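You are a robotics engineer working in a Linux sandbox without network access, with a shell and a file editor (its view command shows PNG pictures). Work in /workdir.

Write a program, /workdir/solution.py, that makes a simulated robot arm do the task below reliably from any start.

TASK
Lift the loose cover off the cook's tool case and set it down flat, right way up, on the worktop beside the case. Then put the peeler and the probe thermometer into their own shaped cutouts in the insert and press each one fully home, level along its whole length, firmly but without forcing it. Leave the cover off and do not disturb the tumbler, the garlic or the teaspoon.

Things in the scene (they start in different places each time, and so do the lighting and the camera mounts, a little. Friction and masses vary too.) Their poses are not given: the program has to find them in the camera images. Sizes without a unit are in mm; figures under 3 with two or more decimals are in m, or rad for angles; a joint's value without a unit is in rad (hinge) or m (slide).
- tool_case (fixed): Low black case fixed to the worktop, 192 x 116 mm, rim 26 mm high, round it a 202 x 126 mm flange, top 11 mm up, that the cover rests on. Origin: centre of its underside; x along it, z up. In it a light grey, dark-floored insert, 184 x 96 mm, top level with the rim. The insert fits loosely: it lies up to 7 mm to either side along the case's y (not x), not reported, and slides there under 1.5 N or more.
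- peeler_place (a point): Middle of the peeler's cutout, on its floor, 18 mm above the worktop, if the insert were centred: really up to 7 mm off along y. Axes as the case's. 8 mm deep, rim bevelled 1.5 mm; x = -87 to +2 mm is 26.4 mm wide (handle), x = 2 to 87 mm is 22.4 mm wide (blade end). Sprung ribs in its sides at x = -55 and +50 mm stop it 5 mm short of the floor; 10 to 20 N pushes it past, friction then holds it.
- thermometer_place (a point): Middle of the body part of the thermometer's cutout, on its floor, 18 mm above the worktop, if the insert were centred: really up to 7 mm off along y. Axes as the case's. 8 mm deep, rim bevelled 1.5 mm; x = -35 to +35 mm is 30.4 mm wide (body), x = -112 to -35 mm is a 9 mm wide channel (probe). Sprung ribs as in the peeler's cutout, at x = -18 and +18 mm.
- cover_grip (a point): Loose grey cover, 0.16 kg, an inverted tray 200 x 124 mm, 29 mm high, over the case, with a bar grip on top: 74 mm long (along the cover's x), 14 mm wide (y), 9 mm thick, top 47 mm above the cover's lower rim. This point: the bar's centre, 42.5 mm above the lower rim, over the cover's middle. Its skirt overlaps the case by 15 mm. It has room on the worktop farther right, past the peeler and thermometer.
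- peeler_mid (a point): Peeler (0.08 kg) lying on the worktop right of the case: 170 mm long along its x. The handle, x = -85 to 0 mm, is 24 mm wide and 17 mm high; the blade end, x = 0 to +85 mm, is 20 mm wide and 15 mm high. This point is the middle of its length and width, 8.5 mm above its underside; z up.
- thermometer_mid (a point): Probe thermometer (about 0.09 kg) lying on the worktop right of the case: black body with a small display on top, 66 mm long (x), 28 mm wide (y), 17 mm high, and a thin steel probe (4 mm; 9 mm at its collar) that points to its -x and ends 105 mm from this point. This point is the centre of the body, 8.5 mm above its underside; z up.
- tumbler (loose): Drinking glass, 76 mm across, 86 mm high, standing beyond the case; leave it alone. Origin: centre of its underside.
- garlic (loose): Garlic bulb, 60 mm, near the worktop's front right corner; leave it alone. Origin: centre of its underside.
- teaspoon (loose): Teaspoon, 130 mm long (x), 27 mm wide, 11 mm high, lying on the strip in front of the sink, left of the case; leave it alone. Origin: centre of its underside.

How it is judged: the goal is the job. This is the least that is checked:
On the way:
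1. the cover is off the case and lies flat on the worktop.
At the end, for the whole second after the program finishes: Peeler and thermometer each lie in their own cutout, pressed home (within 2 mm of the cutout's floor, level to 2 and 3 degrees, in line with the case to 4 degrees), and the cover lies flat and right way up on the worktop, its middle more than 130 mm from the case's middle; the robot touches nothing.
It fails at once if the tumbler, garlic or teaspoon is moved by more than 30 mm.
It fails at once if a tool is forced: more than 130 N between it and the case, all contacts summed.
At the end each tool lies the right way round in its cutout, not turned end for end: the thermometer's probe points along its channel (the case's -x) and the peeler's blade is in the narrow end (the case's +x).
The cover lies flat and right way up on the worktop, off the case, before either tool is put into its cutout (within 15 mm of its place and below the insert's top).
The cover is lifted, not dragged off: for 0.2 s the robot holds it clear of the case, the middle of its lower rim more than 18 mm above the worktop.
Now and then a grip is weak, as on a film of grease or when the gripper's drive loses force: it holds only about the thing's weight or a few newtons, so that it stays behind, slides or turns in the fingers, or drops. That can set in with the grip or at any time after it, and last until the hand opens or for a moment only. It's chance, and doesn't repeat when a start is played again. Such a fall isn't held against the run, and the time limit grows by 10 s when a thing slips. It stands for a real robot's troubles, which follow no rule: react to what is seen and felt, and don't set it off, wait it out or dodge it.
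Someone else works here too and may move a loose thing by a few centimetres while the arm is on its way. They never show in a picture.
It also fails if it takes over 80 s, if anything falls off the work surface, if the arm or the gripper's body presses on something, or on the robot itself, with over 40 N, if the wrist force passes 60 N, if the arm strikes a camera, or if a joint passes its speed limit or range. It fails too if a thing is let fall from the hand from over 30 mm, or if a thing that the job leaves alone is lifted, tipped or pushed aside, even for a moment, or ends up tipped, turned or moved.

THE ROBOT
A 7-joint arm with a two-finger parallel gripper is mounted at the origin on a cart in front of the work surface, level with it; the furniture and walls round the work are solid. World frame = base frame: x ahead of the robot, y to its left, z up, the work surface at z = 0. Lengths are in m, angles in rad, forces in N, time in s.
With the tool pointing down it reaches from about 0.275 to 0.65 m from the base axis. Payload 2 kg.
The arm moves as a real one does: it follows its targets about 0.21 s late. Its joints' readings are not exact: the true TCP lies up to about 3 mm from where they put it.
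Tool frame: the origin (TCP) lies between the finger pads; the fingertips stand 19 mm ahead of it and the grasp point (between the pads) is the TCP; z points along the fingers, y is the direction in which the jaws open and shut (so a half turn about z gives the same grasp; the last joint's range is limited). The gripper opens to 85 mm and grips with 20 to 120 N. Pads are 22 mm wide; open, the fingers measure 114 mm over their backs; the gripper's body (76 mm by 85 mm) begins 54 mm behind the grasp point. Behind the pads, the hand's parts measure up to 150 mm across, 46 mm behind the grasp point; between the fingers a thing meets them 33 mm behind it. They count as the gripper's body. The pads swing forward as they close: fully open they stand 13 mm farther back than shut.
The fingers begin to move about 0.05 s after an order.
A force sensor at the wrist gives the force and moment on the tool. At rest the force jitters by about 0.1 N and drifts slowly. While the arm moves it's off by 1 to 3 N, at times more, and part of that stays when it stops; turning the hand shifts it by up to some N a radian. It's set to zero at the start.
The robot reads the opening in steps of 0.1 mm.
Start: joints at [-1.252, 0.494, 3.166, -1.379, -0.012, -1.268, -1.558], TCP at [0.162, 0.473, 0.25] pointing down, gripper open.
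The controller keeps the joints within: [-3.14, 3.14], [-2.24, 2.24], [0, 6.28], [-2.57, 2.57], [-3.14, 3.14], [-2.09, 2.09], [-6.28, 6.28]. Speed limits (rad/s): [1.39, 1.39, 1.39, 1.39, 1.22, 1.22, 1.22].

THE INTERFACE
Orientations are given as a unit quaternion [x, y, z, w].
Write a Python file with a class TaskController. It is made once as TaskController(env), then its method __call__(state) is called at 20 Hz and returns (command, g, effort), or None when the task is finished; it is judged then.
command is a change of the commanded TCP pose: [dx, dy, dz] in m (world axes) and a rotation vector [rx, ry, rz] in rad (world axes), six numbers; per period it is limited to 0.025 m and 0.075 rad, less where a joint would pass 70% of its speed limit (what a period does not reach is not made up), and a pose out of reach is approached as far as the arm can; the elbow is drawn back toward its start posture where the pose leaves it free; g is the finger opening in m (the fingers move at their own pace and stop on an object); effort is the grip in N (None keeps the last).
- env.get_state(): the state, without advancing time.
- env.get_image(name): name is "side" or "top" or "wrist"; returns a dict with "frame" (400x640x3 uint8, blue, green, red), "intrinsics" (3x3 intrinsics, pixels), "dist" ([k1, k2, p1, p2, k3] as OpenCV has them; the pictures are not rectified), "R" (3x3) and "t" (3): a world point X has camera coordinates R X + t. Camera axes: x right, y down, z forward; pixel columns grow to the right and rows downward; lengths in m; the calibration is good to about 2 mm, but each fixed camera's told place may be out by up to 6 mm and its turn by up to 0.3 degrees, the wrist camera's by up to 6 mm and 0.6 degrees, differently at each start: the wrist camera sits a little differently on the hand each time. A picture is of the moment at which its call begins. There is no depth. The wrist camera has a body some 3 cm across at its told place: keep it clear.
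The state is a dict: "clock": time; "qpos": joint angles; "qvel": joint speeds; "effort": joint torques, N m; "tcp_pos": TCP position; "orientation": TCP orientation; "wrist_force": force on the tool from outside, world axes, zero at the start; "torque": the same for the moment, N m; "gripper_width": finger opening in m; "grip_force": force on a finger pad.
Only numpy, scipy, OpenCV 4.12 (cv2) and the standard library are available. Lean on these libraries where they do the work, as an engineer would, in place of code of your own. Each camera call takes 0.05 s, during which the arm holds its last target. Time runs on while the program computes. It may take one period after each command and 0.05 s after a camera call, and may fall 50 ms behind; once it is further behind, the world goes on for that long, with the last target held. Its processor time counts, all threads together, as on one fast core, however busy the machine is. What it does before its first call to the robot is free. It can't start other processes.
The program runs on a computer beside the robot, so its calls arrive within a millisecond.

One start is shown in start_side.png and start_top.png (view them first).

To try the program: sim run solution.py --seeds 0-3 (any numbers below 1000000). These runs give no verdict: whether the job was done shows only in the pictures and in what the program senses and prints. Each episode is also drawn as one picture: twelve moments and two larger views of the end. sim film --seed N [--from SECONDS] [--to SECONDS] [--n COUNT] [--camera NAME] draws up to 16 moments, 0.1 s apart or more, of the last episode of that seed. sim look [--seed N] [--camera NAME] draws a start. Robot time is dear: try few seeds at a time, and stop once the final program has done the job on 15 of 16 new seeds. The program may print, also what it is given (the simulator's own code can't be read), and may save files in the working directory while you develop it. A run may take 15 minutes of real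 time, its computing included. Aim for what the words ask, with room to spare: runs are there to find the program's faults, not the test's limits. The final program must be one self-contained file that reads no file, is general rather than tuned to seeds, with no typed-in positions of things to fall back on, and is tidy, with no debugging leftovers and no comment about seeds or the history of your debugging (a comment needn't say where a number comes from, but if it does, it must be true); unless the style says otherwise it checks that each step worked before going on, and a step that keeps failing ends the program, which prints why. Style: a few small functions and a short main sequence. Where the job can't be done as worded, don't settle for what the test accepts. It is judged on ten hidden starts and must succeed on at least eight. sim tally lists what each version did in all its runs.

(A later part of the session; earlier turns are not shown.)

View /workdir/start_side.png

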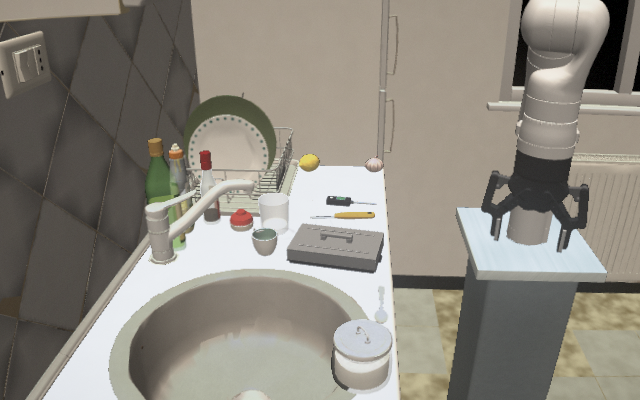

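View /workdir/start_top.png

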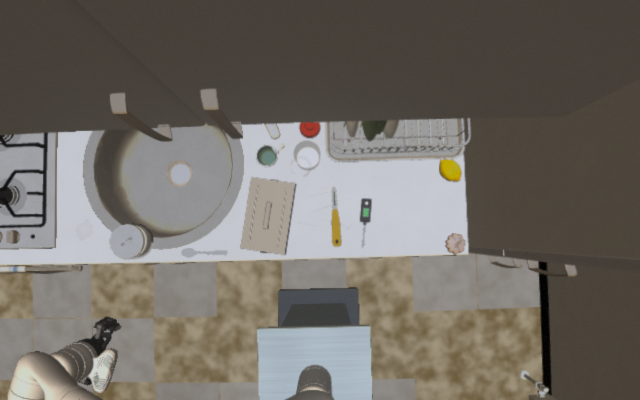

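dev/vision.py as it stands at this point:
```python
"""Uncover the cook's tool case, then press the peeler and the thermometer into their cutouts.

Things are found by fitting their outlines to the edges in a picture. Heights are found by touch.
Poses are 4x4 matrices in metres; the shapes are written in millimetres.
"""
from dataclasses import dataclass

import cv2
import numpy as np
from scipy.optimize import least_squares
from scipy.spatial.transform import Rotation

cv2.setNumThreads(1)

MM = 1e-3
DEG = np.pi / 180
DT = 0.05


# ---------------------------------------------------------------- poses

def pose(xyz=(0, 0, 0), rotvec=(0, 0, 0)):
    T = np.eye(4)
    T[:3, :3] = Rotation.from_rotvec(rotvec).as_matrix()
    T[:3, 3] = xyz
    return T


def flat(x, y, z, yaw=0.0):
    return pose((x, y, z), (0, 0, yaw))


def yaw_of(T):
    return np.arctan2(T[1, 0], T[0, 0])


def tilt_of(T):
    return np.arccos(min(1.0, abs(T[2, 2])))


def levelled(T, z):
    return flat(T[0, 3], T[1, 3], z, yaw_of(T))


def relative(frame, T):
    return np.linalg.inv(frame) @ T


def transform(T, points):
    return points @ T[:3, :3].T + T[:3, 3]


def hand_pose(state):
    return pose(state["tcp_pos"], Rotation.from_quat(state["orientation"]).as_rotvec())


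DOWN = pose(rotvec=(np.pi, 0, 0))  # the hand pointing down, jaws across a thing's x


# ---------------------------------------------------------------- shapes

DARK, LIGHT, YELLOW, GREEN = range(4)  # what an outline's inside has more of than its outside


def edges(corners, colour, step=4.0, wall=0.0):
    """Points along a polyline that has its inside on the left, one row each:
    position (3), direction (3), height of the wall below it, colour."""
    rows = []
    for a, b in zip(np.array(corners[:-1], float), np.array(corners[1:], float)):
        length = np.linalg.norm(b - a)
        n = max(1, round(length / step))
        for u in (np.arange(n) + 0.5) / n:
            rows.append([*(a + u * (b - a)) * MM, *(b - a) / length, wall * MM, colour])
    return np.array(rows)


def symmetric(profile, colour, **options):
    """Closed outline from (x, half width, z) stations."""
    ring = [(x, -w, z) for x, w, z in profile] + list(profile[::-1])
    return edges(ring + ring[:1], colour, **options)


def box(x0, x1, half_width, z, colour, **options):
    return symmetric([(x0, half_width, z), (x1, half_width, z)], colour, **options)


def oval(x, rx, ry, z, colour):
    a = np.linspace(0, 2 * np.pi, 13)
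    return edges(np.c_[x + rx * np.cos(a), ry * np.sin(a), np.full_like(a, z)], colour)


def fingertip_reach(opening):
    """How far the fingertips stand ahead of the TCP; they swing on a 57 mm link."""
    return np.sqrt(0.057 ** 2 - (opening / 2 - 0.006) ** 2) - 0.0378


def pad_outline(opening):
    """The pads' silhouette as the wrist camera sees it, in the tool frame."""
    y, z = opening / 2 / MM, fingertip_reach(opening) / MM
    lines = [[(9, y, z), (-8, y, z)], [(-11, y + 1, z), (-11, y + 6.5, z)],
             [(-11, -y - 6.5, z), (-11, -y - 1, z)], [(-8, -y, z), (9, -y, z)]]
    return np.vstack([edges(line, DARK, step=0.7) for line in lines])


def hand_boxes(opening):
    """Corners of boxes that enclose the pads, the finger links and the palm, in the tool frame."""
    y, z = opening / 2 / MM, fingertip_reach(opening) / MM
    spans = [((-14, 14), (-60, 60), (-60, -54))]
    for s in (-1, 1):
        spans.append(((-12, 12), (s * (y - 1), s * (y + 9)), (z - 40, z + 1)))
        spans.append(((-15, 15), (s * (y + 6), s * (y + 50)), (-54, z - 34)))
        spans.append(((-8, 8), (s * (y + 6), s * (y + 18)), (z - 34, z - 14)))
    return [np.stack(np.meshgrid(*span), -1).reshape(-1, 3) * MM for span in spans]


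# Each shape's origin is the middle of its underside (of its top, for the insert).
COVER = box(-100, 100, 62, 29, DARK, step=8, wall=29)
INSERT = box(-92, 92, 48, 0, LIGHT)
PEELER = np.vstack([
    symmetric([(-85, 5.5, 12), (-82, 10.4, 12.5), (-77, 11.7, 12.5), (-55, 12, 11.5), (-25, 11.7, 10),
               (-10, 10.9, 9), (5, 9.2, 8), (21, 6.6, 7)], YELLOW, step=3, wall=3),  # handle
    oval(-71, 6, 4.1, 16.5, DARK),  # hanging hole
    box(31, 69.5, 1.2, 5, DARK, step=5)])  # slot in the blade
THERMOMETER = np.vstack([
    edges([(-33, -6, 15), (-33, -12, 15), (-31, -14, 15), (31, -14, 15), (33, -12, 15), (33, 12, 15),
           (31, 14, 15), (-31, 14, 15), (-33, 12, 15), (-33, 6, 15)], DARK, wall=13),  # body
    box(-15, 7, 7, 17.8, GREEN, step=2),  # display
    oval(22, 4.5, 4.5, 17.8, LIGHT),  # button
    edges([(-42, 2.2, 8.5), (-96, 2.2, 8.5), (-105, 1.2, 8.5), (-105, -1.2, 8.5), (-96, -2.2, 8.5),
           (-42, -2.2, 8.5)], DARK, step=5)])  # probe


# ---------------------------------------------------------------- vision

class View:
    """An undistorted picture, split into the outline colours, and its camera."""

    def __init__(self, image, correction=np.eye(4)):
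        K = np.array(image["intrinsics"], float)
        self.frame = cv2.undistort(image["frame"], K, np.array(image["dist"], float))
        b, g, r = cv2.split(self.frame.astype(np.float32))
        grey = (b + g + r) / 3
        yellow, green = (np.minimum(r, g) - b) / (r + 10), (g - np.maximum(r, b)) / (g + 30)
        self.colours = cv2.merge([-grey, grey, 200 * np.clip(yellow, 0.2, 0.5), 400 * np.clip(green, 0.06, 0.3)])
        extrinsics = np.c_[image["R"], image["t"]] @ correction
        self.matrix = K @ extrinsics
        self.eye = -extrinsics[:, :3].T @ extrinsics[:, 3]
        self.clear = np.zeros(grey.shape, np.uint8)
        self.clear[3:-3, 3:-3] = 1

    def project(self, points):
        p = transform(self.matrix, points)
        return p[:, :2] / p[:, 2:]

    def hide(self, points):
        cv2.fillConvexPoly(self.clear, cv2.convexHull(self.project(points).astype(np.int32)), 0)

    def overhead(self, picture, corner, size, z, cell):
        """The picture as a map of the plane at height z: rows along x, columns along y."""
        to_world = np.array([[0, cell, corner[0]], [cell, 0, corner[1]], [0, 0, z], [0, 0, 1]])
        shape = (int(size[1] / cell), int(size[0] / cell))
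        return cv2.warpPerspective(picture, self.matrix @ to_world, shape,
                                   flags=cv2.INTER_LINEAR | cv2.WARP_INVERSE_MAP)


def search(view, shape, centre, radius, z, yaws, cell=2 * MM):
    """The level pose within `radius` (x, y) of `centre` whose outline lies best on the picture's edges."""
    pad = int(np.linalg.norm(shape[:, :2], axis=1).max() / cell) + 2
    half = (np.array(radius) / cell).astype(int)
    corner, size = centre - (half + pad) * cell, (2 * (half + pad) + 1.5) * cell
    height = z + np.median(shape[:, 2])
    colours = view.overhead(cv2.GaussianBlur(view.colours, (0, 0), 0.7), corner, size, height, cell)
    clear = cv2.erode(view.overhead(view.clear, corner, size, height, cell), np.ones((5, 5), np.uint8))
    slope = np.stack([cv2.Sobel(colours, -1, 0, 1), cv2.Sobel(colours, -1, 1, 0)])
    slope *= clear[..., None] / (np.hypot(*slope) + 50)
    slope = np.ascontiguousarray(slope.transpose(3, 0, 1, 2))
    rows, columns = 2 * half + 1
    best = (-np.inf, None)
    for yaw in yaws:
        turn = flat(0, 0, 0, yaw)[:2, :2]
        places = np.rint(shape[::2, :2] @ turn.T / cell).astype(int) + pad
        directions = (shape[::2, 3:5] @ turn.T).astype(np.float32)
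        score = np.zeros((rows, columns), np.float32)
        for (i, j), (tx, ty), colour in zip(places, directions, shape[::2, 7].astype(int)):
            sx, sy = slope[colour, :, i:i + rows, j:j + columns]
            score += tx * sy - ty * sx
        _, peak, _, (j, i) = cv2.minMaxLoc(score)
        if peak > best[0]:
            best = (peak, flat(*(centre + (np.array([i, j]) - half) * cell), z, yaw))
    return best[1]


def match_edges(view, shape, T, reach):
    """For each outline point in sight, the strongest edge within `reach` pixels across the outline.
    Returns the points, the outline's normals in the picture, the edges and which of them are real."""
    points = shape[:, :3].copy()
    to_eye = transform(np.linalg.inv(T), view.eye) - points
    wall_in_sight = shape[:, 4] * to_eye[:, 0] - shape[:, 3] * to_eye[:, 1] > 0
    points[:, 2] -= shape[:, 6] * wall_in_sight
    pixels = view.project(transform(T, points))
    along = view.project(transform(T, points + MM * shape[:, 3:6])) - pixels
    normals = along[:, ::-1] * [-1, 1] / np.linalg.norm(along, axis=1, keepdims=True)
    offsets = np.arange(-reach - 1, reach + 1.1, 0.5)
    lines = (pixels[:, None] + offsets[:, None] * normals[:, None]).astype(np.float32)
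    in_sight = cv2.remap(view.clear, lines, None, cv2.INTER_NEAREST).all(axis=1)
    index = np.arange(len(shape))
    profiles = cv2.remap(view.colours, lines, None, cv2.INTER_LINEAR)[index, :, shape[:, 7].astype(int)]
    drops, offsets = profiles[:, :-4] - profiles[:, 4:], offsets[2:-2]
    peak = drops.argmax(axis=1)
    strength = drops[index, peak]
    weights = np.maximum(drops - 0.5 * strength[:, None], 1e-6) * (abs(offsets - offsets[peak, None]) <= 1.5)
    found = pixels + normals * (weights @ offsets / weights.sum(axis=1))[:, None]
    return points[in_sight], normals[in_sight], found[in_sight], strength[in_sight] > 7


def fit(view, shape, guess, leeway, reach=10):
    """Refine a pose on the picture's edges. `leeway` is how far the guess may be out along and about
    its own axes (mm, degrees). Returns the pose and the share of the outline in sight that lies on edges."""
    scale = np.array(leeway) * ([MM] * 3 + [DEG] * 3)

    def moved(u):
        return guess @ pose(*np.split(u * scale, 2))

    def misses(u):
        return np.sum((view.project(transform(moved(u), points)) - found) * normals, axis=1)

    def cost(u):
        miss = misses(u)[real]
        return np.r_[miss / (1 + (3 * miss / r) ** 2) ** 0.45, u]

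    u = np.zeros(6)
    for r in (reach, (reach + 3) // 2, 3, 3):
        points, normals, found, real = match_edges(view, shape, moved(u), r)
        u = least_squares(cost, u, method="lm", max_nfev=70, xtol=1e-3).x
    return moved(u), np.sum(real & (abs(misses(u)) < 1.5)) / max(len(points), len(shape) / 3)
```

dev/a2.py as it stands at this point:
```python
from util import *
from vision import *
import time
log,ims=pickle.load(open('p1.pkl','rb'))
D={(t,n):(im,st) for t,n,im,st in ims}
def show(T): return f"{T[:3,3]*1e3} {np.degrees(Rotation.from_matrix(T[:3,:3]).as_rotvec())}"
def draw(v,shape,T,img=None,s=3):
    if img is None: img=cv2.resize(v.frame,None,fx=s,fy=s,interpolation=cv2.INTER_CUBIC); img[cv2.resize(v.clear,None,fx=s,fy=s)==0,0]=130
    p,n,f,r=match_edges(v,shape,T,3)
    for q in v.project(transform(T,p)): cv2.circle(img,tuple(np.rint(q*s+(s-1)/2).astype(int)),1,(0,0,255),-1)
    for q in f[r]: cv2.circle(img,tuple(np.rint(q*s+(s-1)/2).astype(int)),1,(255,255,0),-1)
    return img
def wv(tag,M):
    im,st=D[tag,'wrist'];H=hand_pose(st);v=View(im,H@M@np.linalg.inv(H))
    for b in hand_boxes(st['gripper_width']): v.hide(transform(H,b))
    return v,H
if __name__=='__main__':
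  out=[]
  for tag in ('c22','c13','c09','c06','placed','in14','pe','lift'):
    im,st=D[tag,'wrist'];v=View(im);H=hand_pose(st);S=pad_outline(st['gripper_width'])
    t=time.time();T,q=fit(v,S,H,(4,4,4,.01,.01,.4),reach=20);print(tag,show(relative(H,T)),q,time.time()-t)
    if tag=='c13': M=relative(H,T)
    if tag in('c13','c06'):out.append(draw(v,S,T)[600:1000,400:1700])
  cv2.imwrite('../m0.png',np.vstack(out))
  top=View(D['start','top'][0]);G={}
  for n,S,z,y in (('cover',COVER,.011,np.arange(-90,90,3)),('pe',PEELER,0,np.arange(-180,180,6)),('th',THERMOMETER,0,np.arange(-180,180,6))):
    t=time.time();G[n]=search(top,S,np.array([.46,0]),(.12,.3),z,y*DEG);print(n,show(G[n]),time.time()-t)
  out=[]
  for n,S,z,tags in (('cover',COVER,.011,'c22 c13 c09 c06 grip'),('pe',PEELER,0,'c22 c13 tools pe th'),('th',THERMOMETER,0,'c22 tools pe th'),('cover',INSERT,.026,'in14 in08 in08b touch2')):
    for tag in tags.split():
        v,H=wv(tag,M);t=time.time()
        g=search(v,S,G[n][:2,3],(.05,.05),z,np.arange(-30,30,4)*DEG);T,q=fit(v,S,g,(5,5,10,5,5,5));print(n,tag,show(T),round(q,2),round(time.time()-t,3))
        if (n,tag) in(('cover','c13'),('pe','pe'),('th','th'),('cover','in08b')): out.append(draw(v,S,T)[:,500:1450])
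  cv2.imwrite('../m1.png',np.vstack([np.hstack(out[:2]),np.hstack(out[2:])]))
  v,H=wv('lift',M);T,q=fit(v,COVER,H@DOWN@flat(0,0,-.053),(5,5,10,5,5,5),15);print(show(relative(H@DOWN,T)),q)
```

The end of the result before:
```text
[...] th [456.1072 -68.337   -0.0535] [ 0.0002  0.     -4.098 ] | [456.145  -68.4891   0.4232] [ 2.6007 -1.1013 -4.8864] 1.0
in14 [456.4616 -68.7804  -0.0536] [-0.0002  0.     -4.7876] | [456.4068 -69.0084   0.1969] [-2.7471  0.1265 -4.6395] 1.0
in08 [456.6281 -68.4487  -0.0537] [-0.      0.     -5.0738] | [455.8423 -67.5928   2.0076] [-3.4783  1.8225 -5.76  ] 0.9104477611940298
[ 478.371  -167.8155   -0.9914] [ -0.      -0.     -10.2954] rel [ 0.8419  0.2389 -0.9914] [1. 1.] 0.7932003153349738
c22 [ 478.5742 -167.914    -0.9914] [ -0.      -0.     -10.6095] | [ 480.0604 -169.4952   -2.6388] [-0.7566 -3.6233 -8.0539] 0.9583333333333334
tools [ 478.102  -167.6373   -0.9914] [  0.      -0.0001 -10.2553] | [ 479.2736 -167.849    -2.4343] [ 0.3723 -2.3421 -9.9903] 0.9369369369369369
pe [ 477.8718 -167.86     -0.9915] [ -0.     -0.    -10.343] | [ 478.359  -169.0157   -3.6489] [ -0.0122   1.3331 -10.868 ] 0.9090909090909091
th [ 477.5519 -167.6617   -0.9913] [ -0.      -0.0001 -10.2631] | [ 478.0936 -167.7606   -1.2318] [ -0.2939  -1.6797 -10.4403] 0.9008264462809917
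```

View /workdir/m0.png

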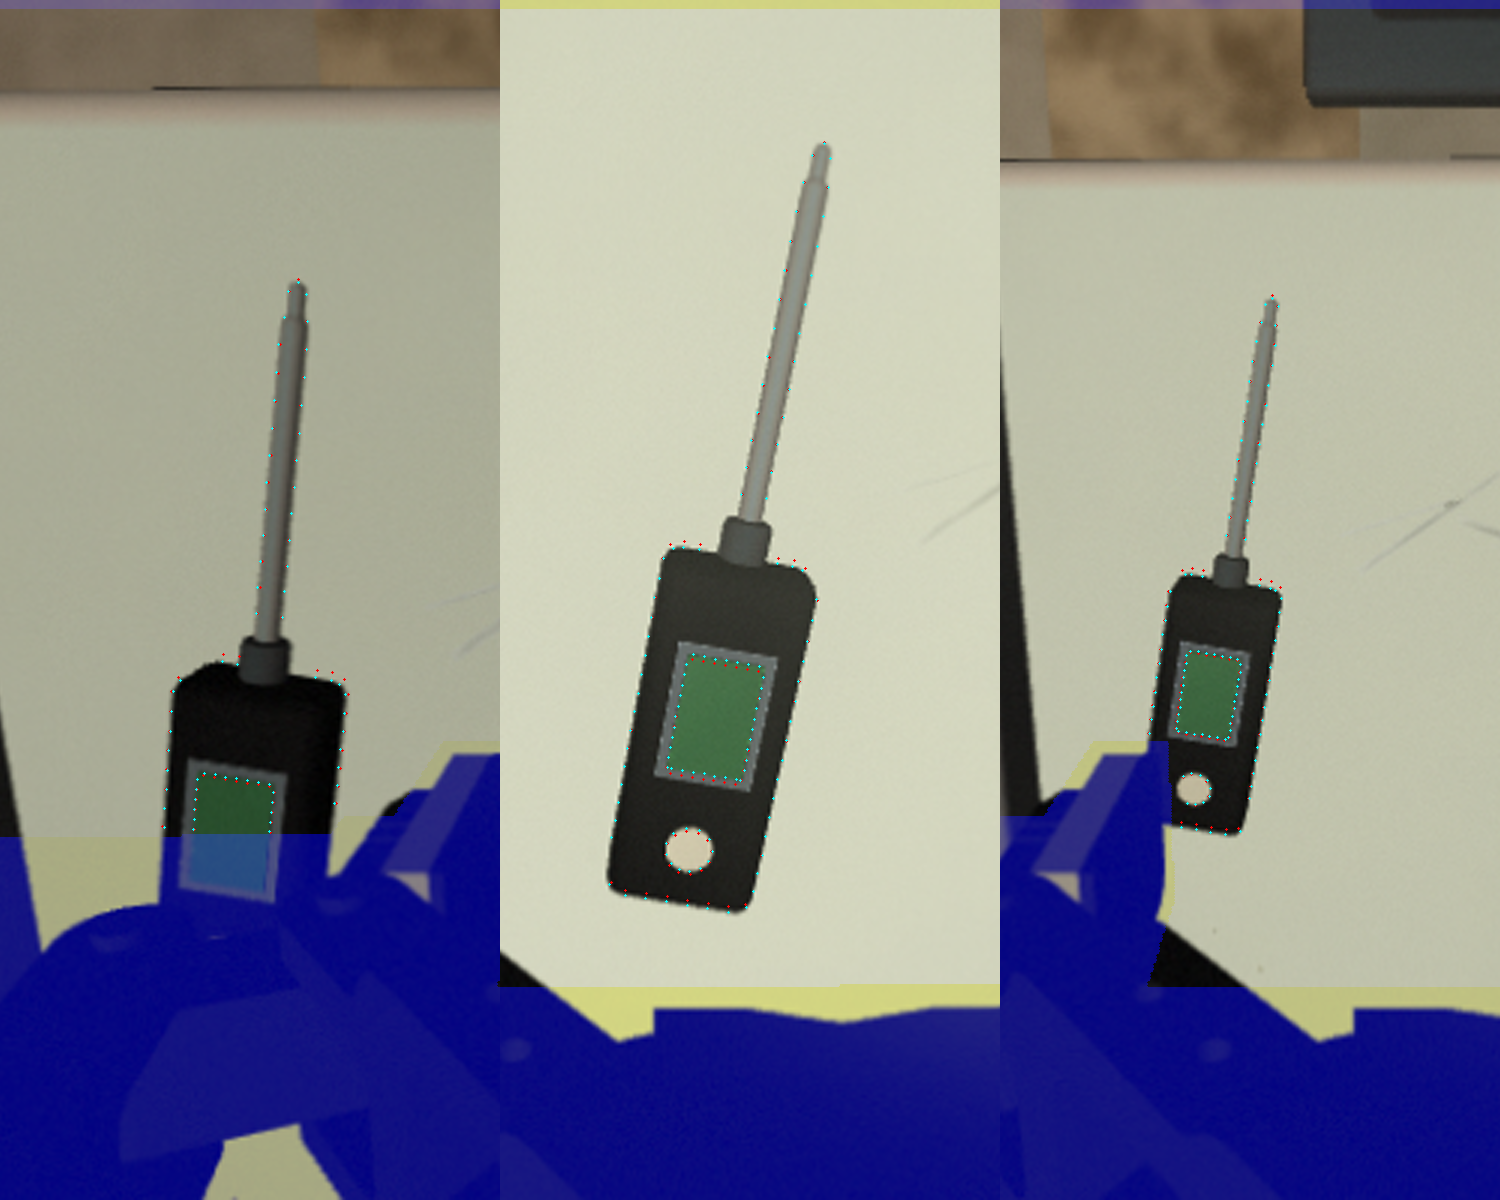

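```bash
cd /workdir; python3 - <<'E'
s=open('dev/vision.py').read()
a=s.index("# Each shape's origin");b=s.index("# ---------------------------------------------------------------- vision")
s=s[:a]+'''@dataclass
class Thing:
    """Something the hand carries. Its origin is the middle of its underside."""
    name: str
    marks: np.ndarray  # edges that show against any background
    silhouette: np.ndarray  # further edges that show against the worktop
    width: float  # between the pads
    top: float  # height of the gripped part
    grip: tuple  # where the fingertips go
    viewpoint: tuple  # TCP place from which the wrist camera sees all of it
    cutout: tuple = None  # middle of its cutout in the insert's frame
    rib_middle: float = 0.0  # x halfway between the cutout's ribs
    pose: np.ndarray = None  # where it was last known to be

    @property
    def outline(self):
        return np.vstack([self.marks, self.silhouette])

    @property
    def grasp(self):
        """The hand's pose in the thing's frame while it is held."""
        return flat(*self.grip) @ flat(0, 0, fingertip_reach(self.width)) @ DOWN


def make_things():
    cover = Thing("cover", box(-100, 100, 62, 28, DARK, step=8, wall=28), np.empty((0, 8)),
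                  width=0.014, top=0.047, grip=(0, 0, 0.033), viewpoint=(0.015, 0, 0.135))
    handle = symmetric([(-85, 5.5, 12), (-82, 10.6, 12), (-77, 11.9, 12), (-55, 12.2, 11.5), (-25, 11.9, 10.3),
                        (-10, 11.1, 9.5), (5, 9.4, 8.8), (21, 6.8, 8)], YELLOW, step=3, wall=3)
    hole, blade_slot = oval(-71, 6, 4.1, 16.5, DARK), box(31, 69.5, 1.2, 5, DARK, step=5)
    peeler = Thing("peeler", np.vstack([handle, hole]), blade_slot,
                   width=0.024, top=0.017, grip=(-0.011, 0, 0.006), viewpoint=(0, 0, 0.09),
                   cutout=(0, 0.0248, -CUTOUT_DEPTH), rib_middle=-0.0025)
    display, bezel = box(-15.7, 6.3, 7, 17.8, GREEN, step=2), box(-17.7, 8.3, 9, 17.3, LIGHT, step=3)
    body = edges([(-32, -6, 15), (-32, -12, 15), (-30, -14, 15), (30.6, -14, 15), (32.6, -12, 15), (32.6, 12, 15),
                  (30.6, 14, 15), (-30, 14, 15), (-32, 12, 15), (-32, 6, 15)], DARK, wall=13)
    probe = edges([(-42, 2.2, 8.5), (-97, 2.2, 8.5), (-105, 1.2, 8.5), (-105, -1.2, 8.5), (-97, -2.2, 8.5),
                   (-42, -2.2, 8.5)], DARK, step=5)
    thermometer = Thing("thermometer", np.vstack([display, bezel, oval(21.3, 4.5, 4.5, 17.8, LIGHT)]),
                        np.vstack([body, probe]),
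                        width=0.028, top=0.017, grip=(0, 0, 0.006), viewpoint=(-0.015, 0, 0.09),
                        cutout=(0.037, -0.027, -CUTOUT_DEPTH))
    return cover, [peeler, thermometer]


INSERT = box(-92, 92, 48, 0, LIGHT)  # origin: the middle of its top


'''+s[b:]
s=s.replace("DT = 0.05\n",'''DT = 0.05

FLANGE_HEIGHT = 0.011
INSERT_HEIGHT = 0.026
CUTOUT_DEPTH = 0.008
CARRY_HEIGHT = 0.044  # of a carried thing's underside: clears a tool that is already in the case
WIDE_OPEN = 0.085
GRIP_FORCE = 50
PRESS_FORCE = 28
ATTEMPTS = 4


class Setback(Exception):
    """A step did not work; the message says how."""
''')
s=s.replace('''Things are found by fitting their outlines to the edges in a picture. Heights are found by touch.
Poses are 4x4 matrices in metres; the shapes are written in millimetres.''','''Things are found by fitting their outlines to the edges in a picture; the wrist camera is first
calibrated on the finger pads. Poses are 4x4 matrices in metres, outlines are written in millimetres.
Functions that take time are generators: they yield one command per control period.''')
a=s.index("def fit(")
s=s[:a]+'''def fit(view, shape, guess, leeway, reach=10):
    """Refine a pose on the picture's edges. `leeway` is how far the guess may be out along and
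    about its own axes (mm, degrees), `reach` how far in the picture (pixels)."""
    scale = np.array(leeway) * ([MM] * 3 + [DEG] * 3)

    def moved(u):
        return guess @ pose(*np.split(u * scale, 2))

    def cost(u):
        miss = np.sum((view.project(transform(moved(u), points)) - found) * normals, axis=1)[real]
        return np.r_[miss / (1 + (3 * miss / r) ** 2) ** 0.45, u]

    u = np.zeros(6)
    for r in (reach, (reach + 3) // 2, 3, 3):
        points, normals, found, real = match_edges(view, shape, moved(u), r)
        u = least_squares(cost, u, method="lm", max_nfev=70, xtol=1e-3).x
    return moved(u)


def agreement(view, shape, T):
    """The share of the outline in sight that lies on edges."""
    points, _, found, real = match_edges(view, shape, T, 3)
    on_edge = real & (np.linalg.norm(view.project(transform(T, points)) - found, axis=1) < 1.5)
    return on_edge.sum() / max(len(points), len(shape) / 3)


FREE = (5, 5, 10, 6, 6, 5)
LEVEL = (5, 5, 0.01, 0.01, 0.01, 5)
GOOD_AGREEMENT = 0.7


def headings(thing):
    return np.arange(-180, 180, 6) * DEG if thing.cutout else np.arange(-90, 90, 3) * DEG


def detect(view, thing, radius, worktop):
    """The thing's pose, on the worktop or on the case, near where it last was; None if it is not there."""
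    for z in (worktop + 0.004, worktop + INSERT_HEIGHT):
        shape = thing.outline if z < worktop + 0.01 else thing.marks
        T = fit(view, shape, search(view, shape, thing.pose[:2, 3], radius, z, headings(thing)), FREE, reach=8)
        if agreement(view, thing.marks, T) < GOOD_AGREEMENT:
            continue
        if thing.cutout and abs(T[2, 3] - worktop) < 0.007 and tilt_of(T) < 10 * DEG:
            return fit(view, shape, levelled(T, worktop), LEVEL, reach=4)
        return T
    return None


def find_room(view, case, tools):
    """Where the cover has most room on the worktop right of the case, and the x of the worktop's front edge."""
    cell, corner = 2 * MM, case[:2, 3] - (0.18, 0.62)
    picture = np.log(view.overhead(view.frame, corner, (0.4, 0.55), 0.012, cell) + np.float32(10))
    picture = cv2.GaussianBlur(picture, (0, 0), 1)
    contrast = cv2.morphologyEx(picture, cv2.MORPH_GRADIENT, np.ones((3, 3))).max(axis=2)
    plain = np.pad(contrast[1:-1, 1:-1] < 0.08, 1).astype(np.uint8)
    for tool in tools:
        i, j = ((tool.pose @ tool.grasp)[:2, 3] - corner) / cell
        cv2.circle(plain, (int(j), int(i)), int(FINGER_ROOM / cell), 0, -1)
    distance = cv2.distanceTransform(plain, cv2.DIST_L2, 5) * cell
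    room = cv2.erode(distance, np.ones((int(0.2 / cell), int(0.124 / cell))))
    _, _, _, (j, i) = cv2.minMaxLoc(cv2.GaussianBlur(room, (0, 0), 2))
    if room[i, j] < 3 * MM:
        raise Setback("there is no room for the cover on the worktop")
    front = np.flatnonzero(plain[:i, j] == 0)[-1]
    return corner + np.array([i, j]) * cell, corner[0] + front * cell


# ---------------------------------------------------------------- the robot

class Robot:
    def __init__(self, env, state):
        self.env, self.state = env, state
        self.target = self.hand
        self.opening = WIDE_OPEN
        self.held = None
        self.mount_error = np.eye(4)

    @property
    def hand(self):
        return hand_pose(self.state)

    @property
    def force(self):
        return np.array(self.state["wrist_force"])

    @property
    def width(self):
        return self.state["gripper_width"]

    def calibrate_camera(self):
        """Find how the wrist camera really sits, from where it sees the finger pads."""
        view, pads = View(self.env.get_image("wrist")), pad_outline(self.width)
        seen = fit(view, pads, self.hand, (4, 4, 4, 0.01, 0.01, 0.4), reach=22)
        if agreement(view, pads, seen) < GOOD_AGREEMENT:
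            raise Setback("the wrist camera does not show the finger pads")
        self.mount_error = relative(self.hand, seen)

    def look(self):
        self.state = self.env.get_state()
        view = View(self.env.get_image("wrist"), self.hand @ self.mount_error @ np.linalg.inv(self.hand))
        for corners in hand_boxes(self.width):
            view.hide(transform(self.hand, corners))
        return view

    def tick(self, T):
        """Command the pose T for one period, and notice if the held thing is gone."""
        turn = Rotation.from_matrix(T[:3, :3] @ self.target[:3, :3].T).as_rotvec()
        command, self.target = np.r_[T[:3, 3] - self.target[:3, 3], turn], T
        self.state = yield command, self.opening, GRIP_FORCE
        if self.held:
            self.held.pose = self.hand @ np.linalg.inv(self.held.grasp)
            if self.width < self.held.width - 0.008:
                self.held = None
                raise Setback("it slipped out of the fingers")

    def wait(self, seconds):
        for _ in range(round(seconds / DT)):
            yield from self.tick(self.target)

    def settle(self):
        """Let the arm come to rest in free space, and count further moves from where it really is."""
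        for _ in range(20):
            yield from self.wait(DT)
            if np.abs(self.state["qvel"]).max() < 0.004:
                break
        self.target = self.hand

    def move(self, *waypoints, speed=0.3):
        """One smooth run through the waypoints; stops if the hand meets something."""
        path = np.array([self.target, *waypoints])
        turns = Rotation.from_matrix(path[:, :3, :3])
        times = np.maximum(np.linalg.norm(np.diff(path[:, :3, 3], axis=0), axis=1) / speed,
                           (turns[1:] * turns[:-1].inv()).magnitude() / 0.7)
        times = np.r_[0, np.cumsum(times + 1e-6)]
        heading, before = Slerp(times / times[-1], turns), self.force
        for u in np.linspace(0, 1, int(1.5 * times[-1] / DT) + 5)[1:]:
            u = min(1.0, u * u * (3 - 2 * u))
            place = [np.interp(u * times[-1], times, axis) for axis in path[:, :3, 3].T]
            yield from self.tick(pose(place, heading(u).as_rotvec()))
            if np.linalg.norm(self.force - before) > 22:
                yield from self.tick(self.hand)
                raise Setback("the hand met something on its way")

    def rise_to(self, z, speed=0.2):
        if z > self.target[2, 3]:
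            yield from self.move(flat(0, 0, z - self.target[2, 3]) @ self.target, speed=speed)

    def advance(self, distance, speed=0.035):
        """Move along the fingers, stopping at the first touch. Returns whether there was one."""
        start, before = self.target, self.force
        steps = np.arange(1, distance / (speed * DT) + 5) * speed * DT
        for travel in np.minimum(steps, distance):
            yield from self.tick(start @ flat(0, 0, travel))
            if (self.force - before)[2] > 3.5:
                yield from self.tick(self.hand)
                return True
        return False

    def push(self, force, travel):
        """Push down until `force` is met, giving way sideways."""
        lowest, before = self.hand[2, 3] - travel, self.force
        for _ in range(100):
            felt = self.force - before
            if felt[2] >= force:
                return
            if self.hand[2, 3] < lowest:
                break
            sideways = 1.2 * MM * (felt[:2] - np.clip(felt[:2], -1, 1))
            down = min(18 * MM, 0.7 * MM * (force + 5 - felt[2]))
            yield from self.tick(flat(*sideways * DT, -down * DT) @ self.target)
        raise Setback("nothing resisted where something should have")

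    def set_fingers(self, opening):
        """Open or close until the fingers stop."""
        self.opening = opening
        yield from self.wait(2 * DT)
        for _ in range(20):
            before = self.width
            yield from self.wait(DT)
            if abs(self.width - before) < 0.3 * MM:
                break

    def release(self):
        """Take the load off the arm and let go."""
        self.held = None
        yield from self.tick(flat(0, 0, -0.3 * MM) @ self.hand)
        yield from self.set_fingers(min(WIDE_OPEN, self.width + 0.010))


# ---------------------------------------------------------------- the job

@dataclass
class Scene:
    cover: Thing
    tools: list
    case: np.ndarray = None  # origin on the worktop
    top_error: np.ndarray = None  # from a true pose to where the top camera shows it
    cover_site: np.ndarray = None
    front_edge: float = None

    @property
    def worktop(self):
        return self.case[2, 3]


def spot_tools(view, scene):
    for tool in scene.tools:
        tool.pose = search(view, tool.outline, scene.case[:2, 3] - (0, 0.24), (0.1, 0.16), scene.worktop,
                           headings(tool))


def locate(robot, thing, worktop):
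    """Look for the thing from above where it last was, from higher up if it is not there, and
    again from right above it if it has moved. Sets its pose and returns the picture."""
    rise = 0.0
    for _ in range(4):
        expected = levelled(thing.pose, np.clip(thing.pose[2, 3], worktop, worktop + INSERT_HEIGHT))
        viewpoint = expected @ flat(*thing.viewpoint) @ flat(0, 0, rise) @ DOWN
        viewpoint[2, 3] = min(viewpoint[2, 3], worktop + 0.22)
        yield from robot.rise_to(worktop + 0.08)
        robot.opening = WIDE_OPEN
        yield from robot.move(viewpoint, speed=0.35)
        yield from robot.settle()
        view = robot.look()
        found = detect(view, thing, (0.07 + rise / 2, 0.07 + rise), worktop)
        if found is None:
            rise = 0.11
            continue
        thing.pose, change = found, relative(expected, found)
        if not rise and np.linalg.norm(change[:2, 3]) < 0.025 and abs(yaw_of(change)) < 20 * DEG:
            return view
        rise = 0.0
    raise Setback("it is not to be seen")


def pick_up(robot, thing, worktop):
    """Grip the thing at its known pose and lift it to carrying height."""
    approach = thing.top - thing.grip[2] + 0.007
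    robot.opening = thing.width + 0.015
    grasp = thing.pose @ thing.grasp
    yield from robot.move(grasp @ flat(0, 0, -approach), speed=0.15)
    yield from robot.settle()
    if (yield from robot.advance(-relative(grasp, robot.hand)[2, 3])):
        if relative(grasp, robot.hand)[2, 3] < -0.005:
            raise Setback("the fingers met something before they were round it")
        yield from robot.move(robot.hand @ flat(0, 0, -0.002))
    yield from robot.set_fingers(0)
    if abs(robot.width - thing.width) > 0.005:
        raise Setback(f"the fingers closed to {robot.width / MM:.0f} mm")
    robot.held = thing
    lifted = levelled(thing.pose, max(worktop + CARRY_HEIGHT, thing.pose[2, 3] + 0.02)) @ thing.grasp
    yield from robot.move(flat(0, 0, 0.018) @ robot.hand, lifted, speed=0.1)
    yield from robot.wait(0.2)
    held_pose(robot, robot.look(), thing)


def held_pose(robot, view, thing):
    """Where the held thing really is; a setback if it has slid or turned far in the fingers."""
    expected = robot.hand @ np.linalg.inv(thing.grasp)
    T = fit(view, thing.marks, expected, (3, 0.7, 3, 1, 2, 0.7), reach=8)
    if agreement(view, thing.marks, T) < GOOD_AGREEMENT or tilt_of(T) > 6 * DEG:
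        raise Setback("it has shifted in the fingers")
    return T


def carry(robot, scene, thing, goal):
    """Take the held thing to the pose `goal`, along the worktop's front, clear of what stands at the back."""
    start = robot.target @ np.linalg.inv(thing.grasp)
    route = [goal]
    span = goal[1, 3] - start[1, 3]
    if abs(span) > 0.1:
        x = min(goal[0, 3], scene.front_edge + LANE_DEPTH - thing.outline[:, 0].max())
        route = [flat(x, start[1, 3] + share * span, goal[2, 3], yaw_of(goal)) for share in (0.1, 0.7)] + route
    yield from robot.move(*[T @ thing.grasp for T in route], speed=0.28)
    yield from robot.settle()


def survey(robot, scene):
    """Find the covered case: roughly with the top camera, then exactly with the wrist camera."""
    cover = scene.cover
    rough = cover.pose = search(View(robot.env.get_image("top")), cover.outline, np.array([0.46, 0]),
                                (0.19, 0.35), FLANGE_HEIGHT, headings(cover), cell=3 * MM)
    yield from robot.move(rough @ flat(*cover.viewpoint) @ DOWN, speed=0.38)
    yield from robot.settle()
    robot.calibrate_camera()
    cover.pose = detect(robot.look(), cover, (0.04, 0.04), 0.0)
    if cover.pose is None:
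        raise Setback("the cover is not to be seen")
    scene.case = levelled(cover.pose, cover.pose[2, 3] - FLANGE_HEIGHT)
    scene.top_error = flat(*(rough - cover.pose)[:2, 3], 0)


def cover_is_off(scene):
    if scene.cover_site is None:
        return False
    error = relative(scene.cover_site, scene.cover.pose)
    return (np.linalg.norm(error[:2, 3]) < 0.008 and abs(error[2, 3]) < 0.004
            and abs(yaw_of(error)) < 4 * DEG and tilt_of(error) < 2 * DEG)


def remove_cover(robot, scene):
    cover = scene.cover
    yield from locate(robot, cover, scene.worktop)
    if cover_is_off(scene):
        return
    yield from pick_up(robot, cover, scene.worktop)
    if scene.cover_site is None:
        if cover.pose[1, 3] < scene.case[1, 3] - 0.1:  # the arm would hide the worktop from the top camera
            yield from carry(robot, scene, cover, flat(0, 0, CARRY_HEIGHT) @ scene.case)
        view = View(robot.env.get_image("top"), scene.top_error)
        spot_tools(view, scene)
        place, scene.front_edge = find_room(view, scene.case, scene.tools)
        scene.cover_site = flat(*place, scene.worktop)
    yield from carry(robot, scene, cover, flat(0, 0, CARRY_HEIGHT) @ scene.cover_site)
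    if (yield from robot.advance(CARRY_HEIGHT - 0.003, speed=0.04)) and cover.pose[2, 3] > scene.worktop + 0.01:
        scene.cover_site = None
        raise Setback("something is in its way on the worktop")
    yield from robot.push(4, travel=0.015)
    yield from robot.release()
    yield from locate(robot, cover, scene.worktop)
    if not cover_is_off(scene):
        raise Setback("it does not lie flat in its place")


def find_insert(view, scene):
    guess = search(view, INSERT, scene.case[:2, 3], (0.012, 0.012), scene.worktop + INSERT_HEIGHT,
                   [yaw_of(scene.case)])
    insert = fit(view, INSERT, guess, (3, 3, 2, 0.3, 0.3, 2), reach=7)
    if agreement(view, INSERT, insert) < 0.5:
        raise Setback("the insert is not to be seen")
    return levelled(insert, insert[2, 3])


def lay_in_cutout(robot, scene, tool):
    """Line the held tool up with its cutout, both seen in one picture, and leave it on the ribs.
    Returns the pose it will have when it is home."""
    yield from carry(robot, scene, tool, scene.case @ flat(-tool.grip[0], tool.cutout[1], CARRY_HEIGHT))
    view = robot.look()
    held = held_pose(robot, view, tool)
    home = find_insert(view, scene) @ flat(*tool.cutout)
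    grasp = relative(levelled(held, held[2, 3]), robot.hand)
    yield from robot.move(flat(0, 0, CUTOUT_DEPTH + 0.013) @ home @ grasp, speed=0.12)
    yield from robot.wait(0.2)
    yield from robot.advance(0.012, speed=0.03)
    yield from robot.push(7, travel=0.014)
    yield from robot.release()
    return home


def press_home(robot, tool, home):
    """Press with closed fingertips midway between the ribs, so that both ends go down together.
    Returns how far above the cutout's floor the tool stays."""
    touch = home @ flat(tool.rib_middle, 0, tool.top + fingertip_reach(0)) @ DOWN
    above = flat(0, 0, 0.011) @ touch
    yield from robot.rise_to(above[2, 3], speed=0.1)
    yield from robot.wait(0.1)
    robot.opening = 0
    yield from robot.move(above)
    yield from robot.set_fingers(0)
    yield from robot.push(PRESS_FORCE, travel=0.016)
    yield from robot.wait(0.4)
    proud = robot.hand[2, 3] - touch[2, 3]
    yield from robot.move(above, speed=0.1, limit=np.inf)
    return proud


def stow(robot, scene, tool):
    yield from locate(robot, tool, scene.worktop)
    yield from pick_up(robot, tool, scene.worktop)
    home = yield from lay_in_cutout(robot, scene, tool)
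    proud = yield from press_home(robot, tool, home)
    if proud > 1.5 * MM:
        raise Setback(f"it stays {proud / MM:.1f} mm above the cutout's floor")
    yield from robot.move(scene.case @ flat(0, tool.cutout[1], 0.11) @ DOWN)
    yield from robot.settle()
    view = robot.look()
    home = find_insert(view, scene) @ flat(*tool.cutout)
    tool.pose = fit(view, tool.marks, home, LEVEL, reach=6)
    error = relative(home, tool.pose)
    if (agreement(view, tool.marks, tool.pose) < GOOD_AGREEMENT or np.abs(error[:2, 3]).max() > 0.0035
            or abs(yaw_of(error)) > 3 * DEG):
        raise Setback("it is not seen in its cutout")


def recover(robot, scene):
    """Set down whatever is still in the hand and open the fingers a little."""
    held, robot.held = robot.held, None
    yield from robot.wait(0.3)
    if held and robot.width > 0.005:
        yield from robot.advance(robot.hand[2, 3] - fingertip_reach(robot.width) + 0.003)
    yield from robot.release()


def persist(robot, scene, name, step, *things):
    """Try a step until it works, or give up the job."""
    for _ in range(ATTEMPTS):
        try:
            yield from step(robot, scene, *things)
            return
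        except Setback as setback:
            print(f"{robot.state['clock']:.1f} s, {name}: {setback}")
        yield from recover(robot, scene)
    raise Setback(f"{name} failed {ATTEMPTS} times")


def job(robot):
    scene = Scene(*make_things())
    yield from persist(robot, scene, "finding the case", survey)
    yield from persist(robot, scene, "taking the cover off", remove_cover)
    for tool in sorted(scene.tools, key=lambda tool: -tool.pose[1, 3]):  # the one next to the case first
        yield from persist(robot, scene, f"stowing the {tool.name}", stow, tool)
    print("Done: the cover is off and both tools are pressed home.")


class TaskController:
    def __init__(self, env):
        self.env = env
        self.job = None

    def __call__(self, state):
        try:
            if self.job is None:
                self.job = job(Robot(self.env, state))
                return next(self.job)
            return self.job.send(state)
        except StopIteration:
            return None
        except Setback as setback:
            print(f"Stopped: {setback}.")
            return None
'''
s=s.replace("import Rotation\n","import Rotation, Slerp\n")
s=s.replace("WIDE_OPEN = 0.085\n","LANE_DEPTH = 0.18  # carried things cross the worktop within this distance of its front edge\nFINGER_ROOM = 0.032  # kept free round the place where a tool will be gripped\nWIDE_OPEN = 0.085\n")
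s=s.replace("def move(self, *waypoints, speed=0.3):","def move(self, *waypoints, speed=0.3, limit=22):").replace("before) > 22","before) > limit")
open('solution.py','w').write(s)
E
cat > dev/tail.py <<'E'


# ======== dev logging
import pickle, time, os
np.set_printoptions(precision=2,suppress=True,linewidth=170)
def show(T): return f"{T[:3,3]*1e3} {np.degrees(Rotation.from_matrix(T[:3,:3]).as_rotvec())}"
LOG={'states':[],'ims':[],'ev':[]}
NOW=[0]
def say(*a):
    m=f"{NOW[0]:5.2f} "+' '.join(map(str,a)); LOG['ev'].append(m)
    if VERBOSE: print(m)
def wrap(name,f):
    o=globals()[name]
    def g(*a,**k):
        r=o(*a,**k); f(r,*a); return r
    globals()[name]=g
def wrapg(name,f):
    o=globals()[name]
    def g(*a,**k):
        r=yield from o(*a,**k); f(r,*a); return r
    globals()[name]=g
LAST=[0]
wrap('agreement',lambda r,*a:LAST.__setitem__(0,round(r,2)))
wrap('detect',lambda r,v,t,*a:say('detect',t.name,None if r is None else show(r),LAST))
wrap('find_room',lambda r,*a:say('room',r[0]*1e3,r[1]))
wrap('find_insert',lambda r,v,s:say('insert',show(r),'rel',show(relative(s.case,r)),LAST))
wrap('held_pose',lambda r,ro,v,t:say('held',t.name,show(relative(ro.hand@np.linalg.inv(t.grasp),r)),LAST,round(ro.width*1e3,1),round(ro.state['grip_force'])))
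wrapg('survey',lambda r,ro,s:say('mount',show(ro.mount_error),'top',show(s.top_error)))
wrapg('lay_in_cutout',lambda r,ro,s,t:say('laid',show(relative(r,t.pose))))
wrapg('press_home',lambda r,*a:print(f'{NOW[0]:.1f} proud',a[1].name,round(r*1e3,2)))
wrapg('stow',lambda r,ro,s,t:say('stowed',show(relative(s.case@flat(0,0,.026)@flat(*t.cutout),t.pose)),LAST))
class Env:
    def __init__(s,e): s.e=e
    def get_state(s): return s.e.get_state()
    def get_image(s,n):
        st=s.e.get_state(); im=s.e.get_image(n); LOG['ims'].append((f"{st['clock']:.1f}",n,im,st)); return im
_TC=TaskController
class TaskController(_TC):
    def __init__(s,env): super().__init__(Env(env))
    def __call__(s,st):
        NOW[0]=st['clock']
        r=super().__call__(st); LOG['states'].append((st,r))
        if r is None:
            n=len(os.listdir('dev/logs')); fn=f'dev/logs/{n:03d}_{os.getpid()}_{int(time.time()*1000)%100000}.pkl'; pickle.dump(LOG,open(fn,'wb')); print(fn)
        return r
E
mkdir -p dev/logs
cat > dev/a5.py <<'E'
import sys; sys.path.insert(0,'..')
from solution import *
import pickle,glob,time
np.set_printoptions(precision=3,suppress=True,linewidth=170)
im0=pickle.load(open('p1.pkl','rb'))[1][0][2]
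out=[]
for i in list(range(1,7))+list(range(10,40)):
    im=dict(im0,frame=cv2.imread(f'looks/s{i}.png'));v=View(im);sc=Scene(*make_things());t=time.time()
    c=search(v,sc.cover.outline,np.array([.46,0]),(.19,.35),.011,headings(sc.cover),cell=.003);t1=time.time()
    sc.case=levelled(c,0);spot_tools(v,sc);p,f=find_room(v,sc.case,sc.tools);t2=time.time()
    print(i,c[:2,3],*[(t.pose[:2,3],round(yaw_of(t.pose)/DEG)) for t in sc.tools],p,round(f,3),round(t1-t,2),round(t2-t1,2))
    o=cv2.resize(v.frame,None,fx=1.2,fy=1.2)
    for S,T in [(sc.cover.outline,c),(sc.cover.outline,flat(*p,0))]+[(t.outline,t.pose) for t in sc.tools]+[(edges([(0,-400,0),(0,200,0)],0,10),flat(f+LANE_DEPTH,0,0))]:
        for q in v.project(transform(T,S[:,:3])): o[int(q[1]*1.2+.5),int(q[0]*1.2+.5)]=(0,0,255)
    out.append(o[144:330,258:588])
cv2.imwrite('../m.png',np.vstack([np.hstack(out[i:i+6]) for i in range(0,36,6)]))
E
cd dev; python3 a5.py
```

View /workdir/m.png

```text
1 [0.463 0.123] (array([ 0.453, -0.063]), -6) (array([ 0.473, -0.161]), -12) [ 0.477 -0.273] 0.347 0.1 0.21
2 [0.448 0.075] (array([ 0.464, -0.169]), 0) (array([ 0.462, -0.079]), 12) [ 0.47  -0.281] 0.34 0.08 0.16
3 [0.445 0.069] (array([ 0.459, -0.167]), 0) (array([ 0.445, -0.085]), -6) [ 0.465 -0.285] 0.337 0.08 0.2
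4 [0.433 0.099] (array([ 0.427, -0.061]), 0) (array([ 0.435, -0.149]), 12) [ 0.439 -0.267] 0.305 0.1 0.21
5 [0.451 0.102] (array([ 0.463, -0.072]), 0) (array([ 0.459, -0.154]), 0) [ 0.455 -0.27 ] 0.325 0.08 0.17
6 [0.463 0.087] (array([ 0.447, -0.079]), -18) (array([ 0.467, -0.153]), -18) [ 0.461 -0.271] 0.329 0.07 0.17
10 [0.463 0.093] (array([ 0.465, -0.139]), 0) (array([ 0.467, -0.051]), -12) [ 0.467 -0.253] 0.339 0.08 0.18
11 [0.421 0.087] (array([ 0.415, -0.177]), 6) (array([ 0.429, -0.083]), 6) [ 0.423 -0.291] 0.299 0.08 0.16
12 [0.448 0.117] (array([ 0.438, -0.157]), -12) (array([ 0.456, -0.079]), -6) [ 0.452 -0.267] 0.318 0.08 0.19
13 [0.472 0.099] (array([ 0.462, -0.169]), -12) (array([ 0.478, -0.091]), 0) [ 0.476 -0.287] 0.342 0.09 0.18
14 [0.436 0.081] (array([ 0.44 , -0.171]), 6) (array([ 0.434, -0.073]), -6) [ 0.436 -0.285] 0.312 0.08 0.18
15 [0.454 0.099] (array([ 0.462, -0.185]), 0) (array([ 0.464, -0.079]), -6) [ 0.458 -0.295] 0.324 0.08 0.16
16 [0.457 0.078] (array([ 0.461, -0.164]), -12) (array([ 0.463, -0.09 ]), 6) [ 0.463 -0.28 ] 0.333 0.08 0.18
17 [0.469 0.069] (array([ 0.477, -0.165]), -12) (array([ 0.447, -0.087]), 0) [ 0.471 -0.281] 0.341 0.09 0.16
18 [0.445 0.087] (array([ 0.437, -0.091]), 12) (array([ 0.457, -0.167]), 6) [ 0.455 -0.285] 0.325 0.08 0.17
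19 [0.445 0.111] (array([ 0.461, -0.063]), 0) (array([ 0.449, -0.155]), 0) [ 0.457 -0.271] 0.329 0.08 0.15
20 [0.442 0.102] (array([ 0.45, -0.06]), -6) (array([ 0.438, -0.162]), 6) [ 0.45 -0.27] 0.33 0.08 0.18
21 [0.442 0.108] (array([ 0.418, -0.142]), 12) (array([ 0.434, -0.07 ]), -12) [ 0.43  -0.262] 0.3 0.08 0.16
22 [0.43  0.069] (array([ 0.422, -0.173]), 0) (array([ 0.43 , -0.079]), -6) [ 0.432 -0.285] 0.302 0.08 0.17
23 [0.466 0.114] (array([ 0.456, -0.06 ]), -18) (array([ 0.45 , -0.148]), 0) [ 0.46  -0.258] 0.328 0.08 0.16
24 [0.457 0.072] (array([ 0.469, -0.084]), 12) (array([ 0.443, -0.17 ]), -12) [ 0.467 -0.29 ] 0.333 0.07 0.17
25 [0.451 0.078] (array([ 0.461, -0.158]), -6) (array([ 0.447, -0.058]), 0) [ 0.459 -0.268] 0.331 0.09 0.15
26 [0.442 0.081] (array([ 0.442, -0.165]), 12) (array([ 0.432, -0.071]), 0) [ 0.458 -0.277] 0.316 0.08 0.17
27 [0.469 0.093] (array([ 0.475, -0.063]), 6) (array([ 0.469, -0.151]), 6) [ 0.465 -0.263] 0.337 0.08 0.15
28 [0.457 0.129] (array([ 0.439, -0.137]), 12) (array([ 0.459, -0.063]), -12) [ 0.461 -0.257] 0.331 0.08 0.17
29 [0.421 0.087] (array([ 0.425, -0.073]), 12) (array([ 0.439, -0.167]), 6) [ 0.437 -0.281] 0.307 0.08 0.16
30 [0.457 0.078] (array([ 0.455, -0.17 ]), 12) (array([ 0.461, -0.088]), 0) [ 0.469 -0.286] 0.335 0.08 0.17
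31 [0.463 0.075] (array([ 0.441, -0.157]), 6) (array([ 0.445, -0.065]), -6) [ 0.459 -0.271] 0.329 0.08 0.15
32 [0.436 0.102] (array([ 0.442, -0.07 ]), 0) (array([ 0.452, -0.156]), -6) [ 0.446 -0.268] 0.318 0.08 0.17
33 [0.424 0.078] (array([ 0.426, -0.094]), -12) (array([ 0.418, -0.19 ]), 6) [ 0.424 -0.298] 0.302 0.08 0.15
34 [0.445 0.108] (array([ 0.455, -0.158]), 6) (array([ 0.475, -0.068]), 12) [ 0.471 -0.276] 0.345 0.08 0.18
35 [0.442 0.093] (array([ 0.438, -0.171]), 12) (array([ 0.456, -0.065]), -12) [ 0.44  -0.283] 0.318 0.08 0.15
36 [0.424 0.069] (array([ 0.422, -0.095]), 6) (array([ 0.444, -0.187]), -12) [ 0.43  -0.299] 0.308 0.08 0.17
37 [0.445 0.093] (array([ 0.423, -0.163]), -6) (array([ 0.423, -0.073]), -6) [ 0.439 -0.279] 0.309 0.08 0.15
38 [0.433 0.069] (array([ 0.431, -0.093]), 6) (array([ 0.435, -0.177]), -6) [ 0.439 -0.293] 0.305 0.08 0.17
39 [0.46  0.078] (array([ 0.454, -0.182]), -6) (array([ 0.466, -0.084]), 0) [ 0.462 -0.294] 0.338 0.08 0.15
```

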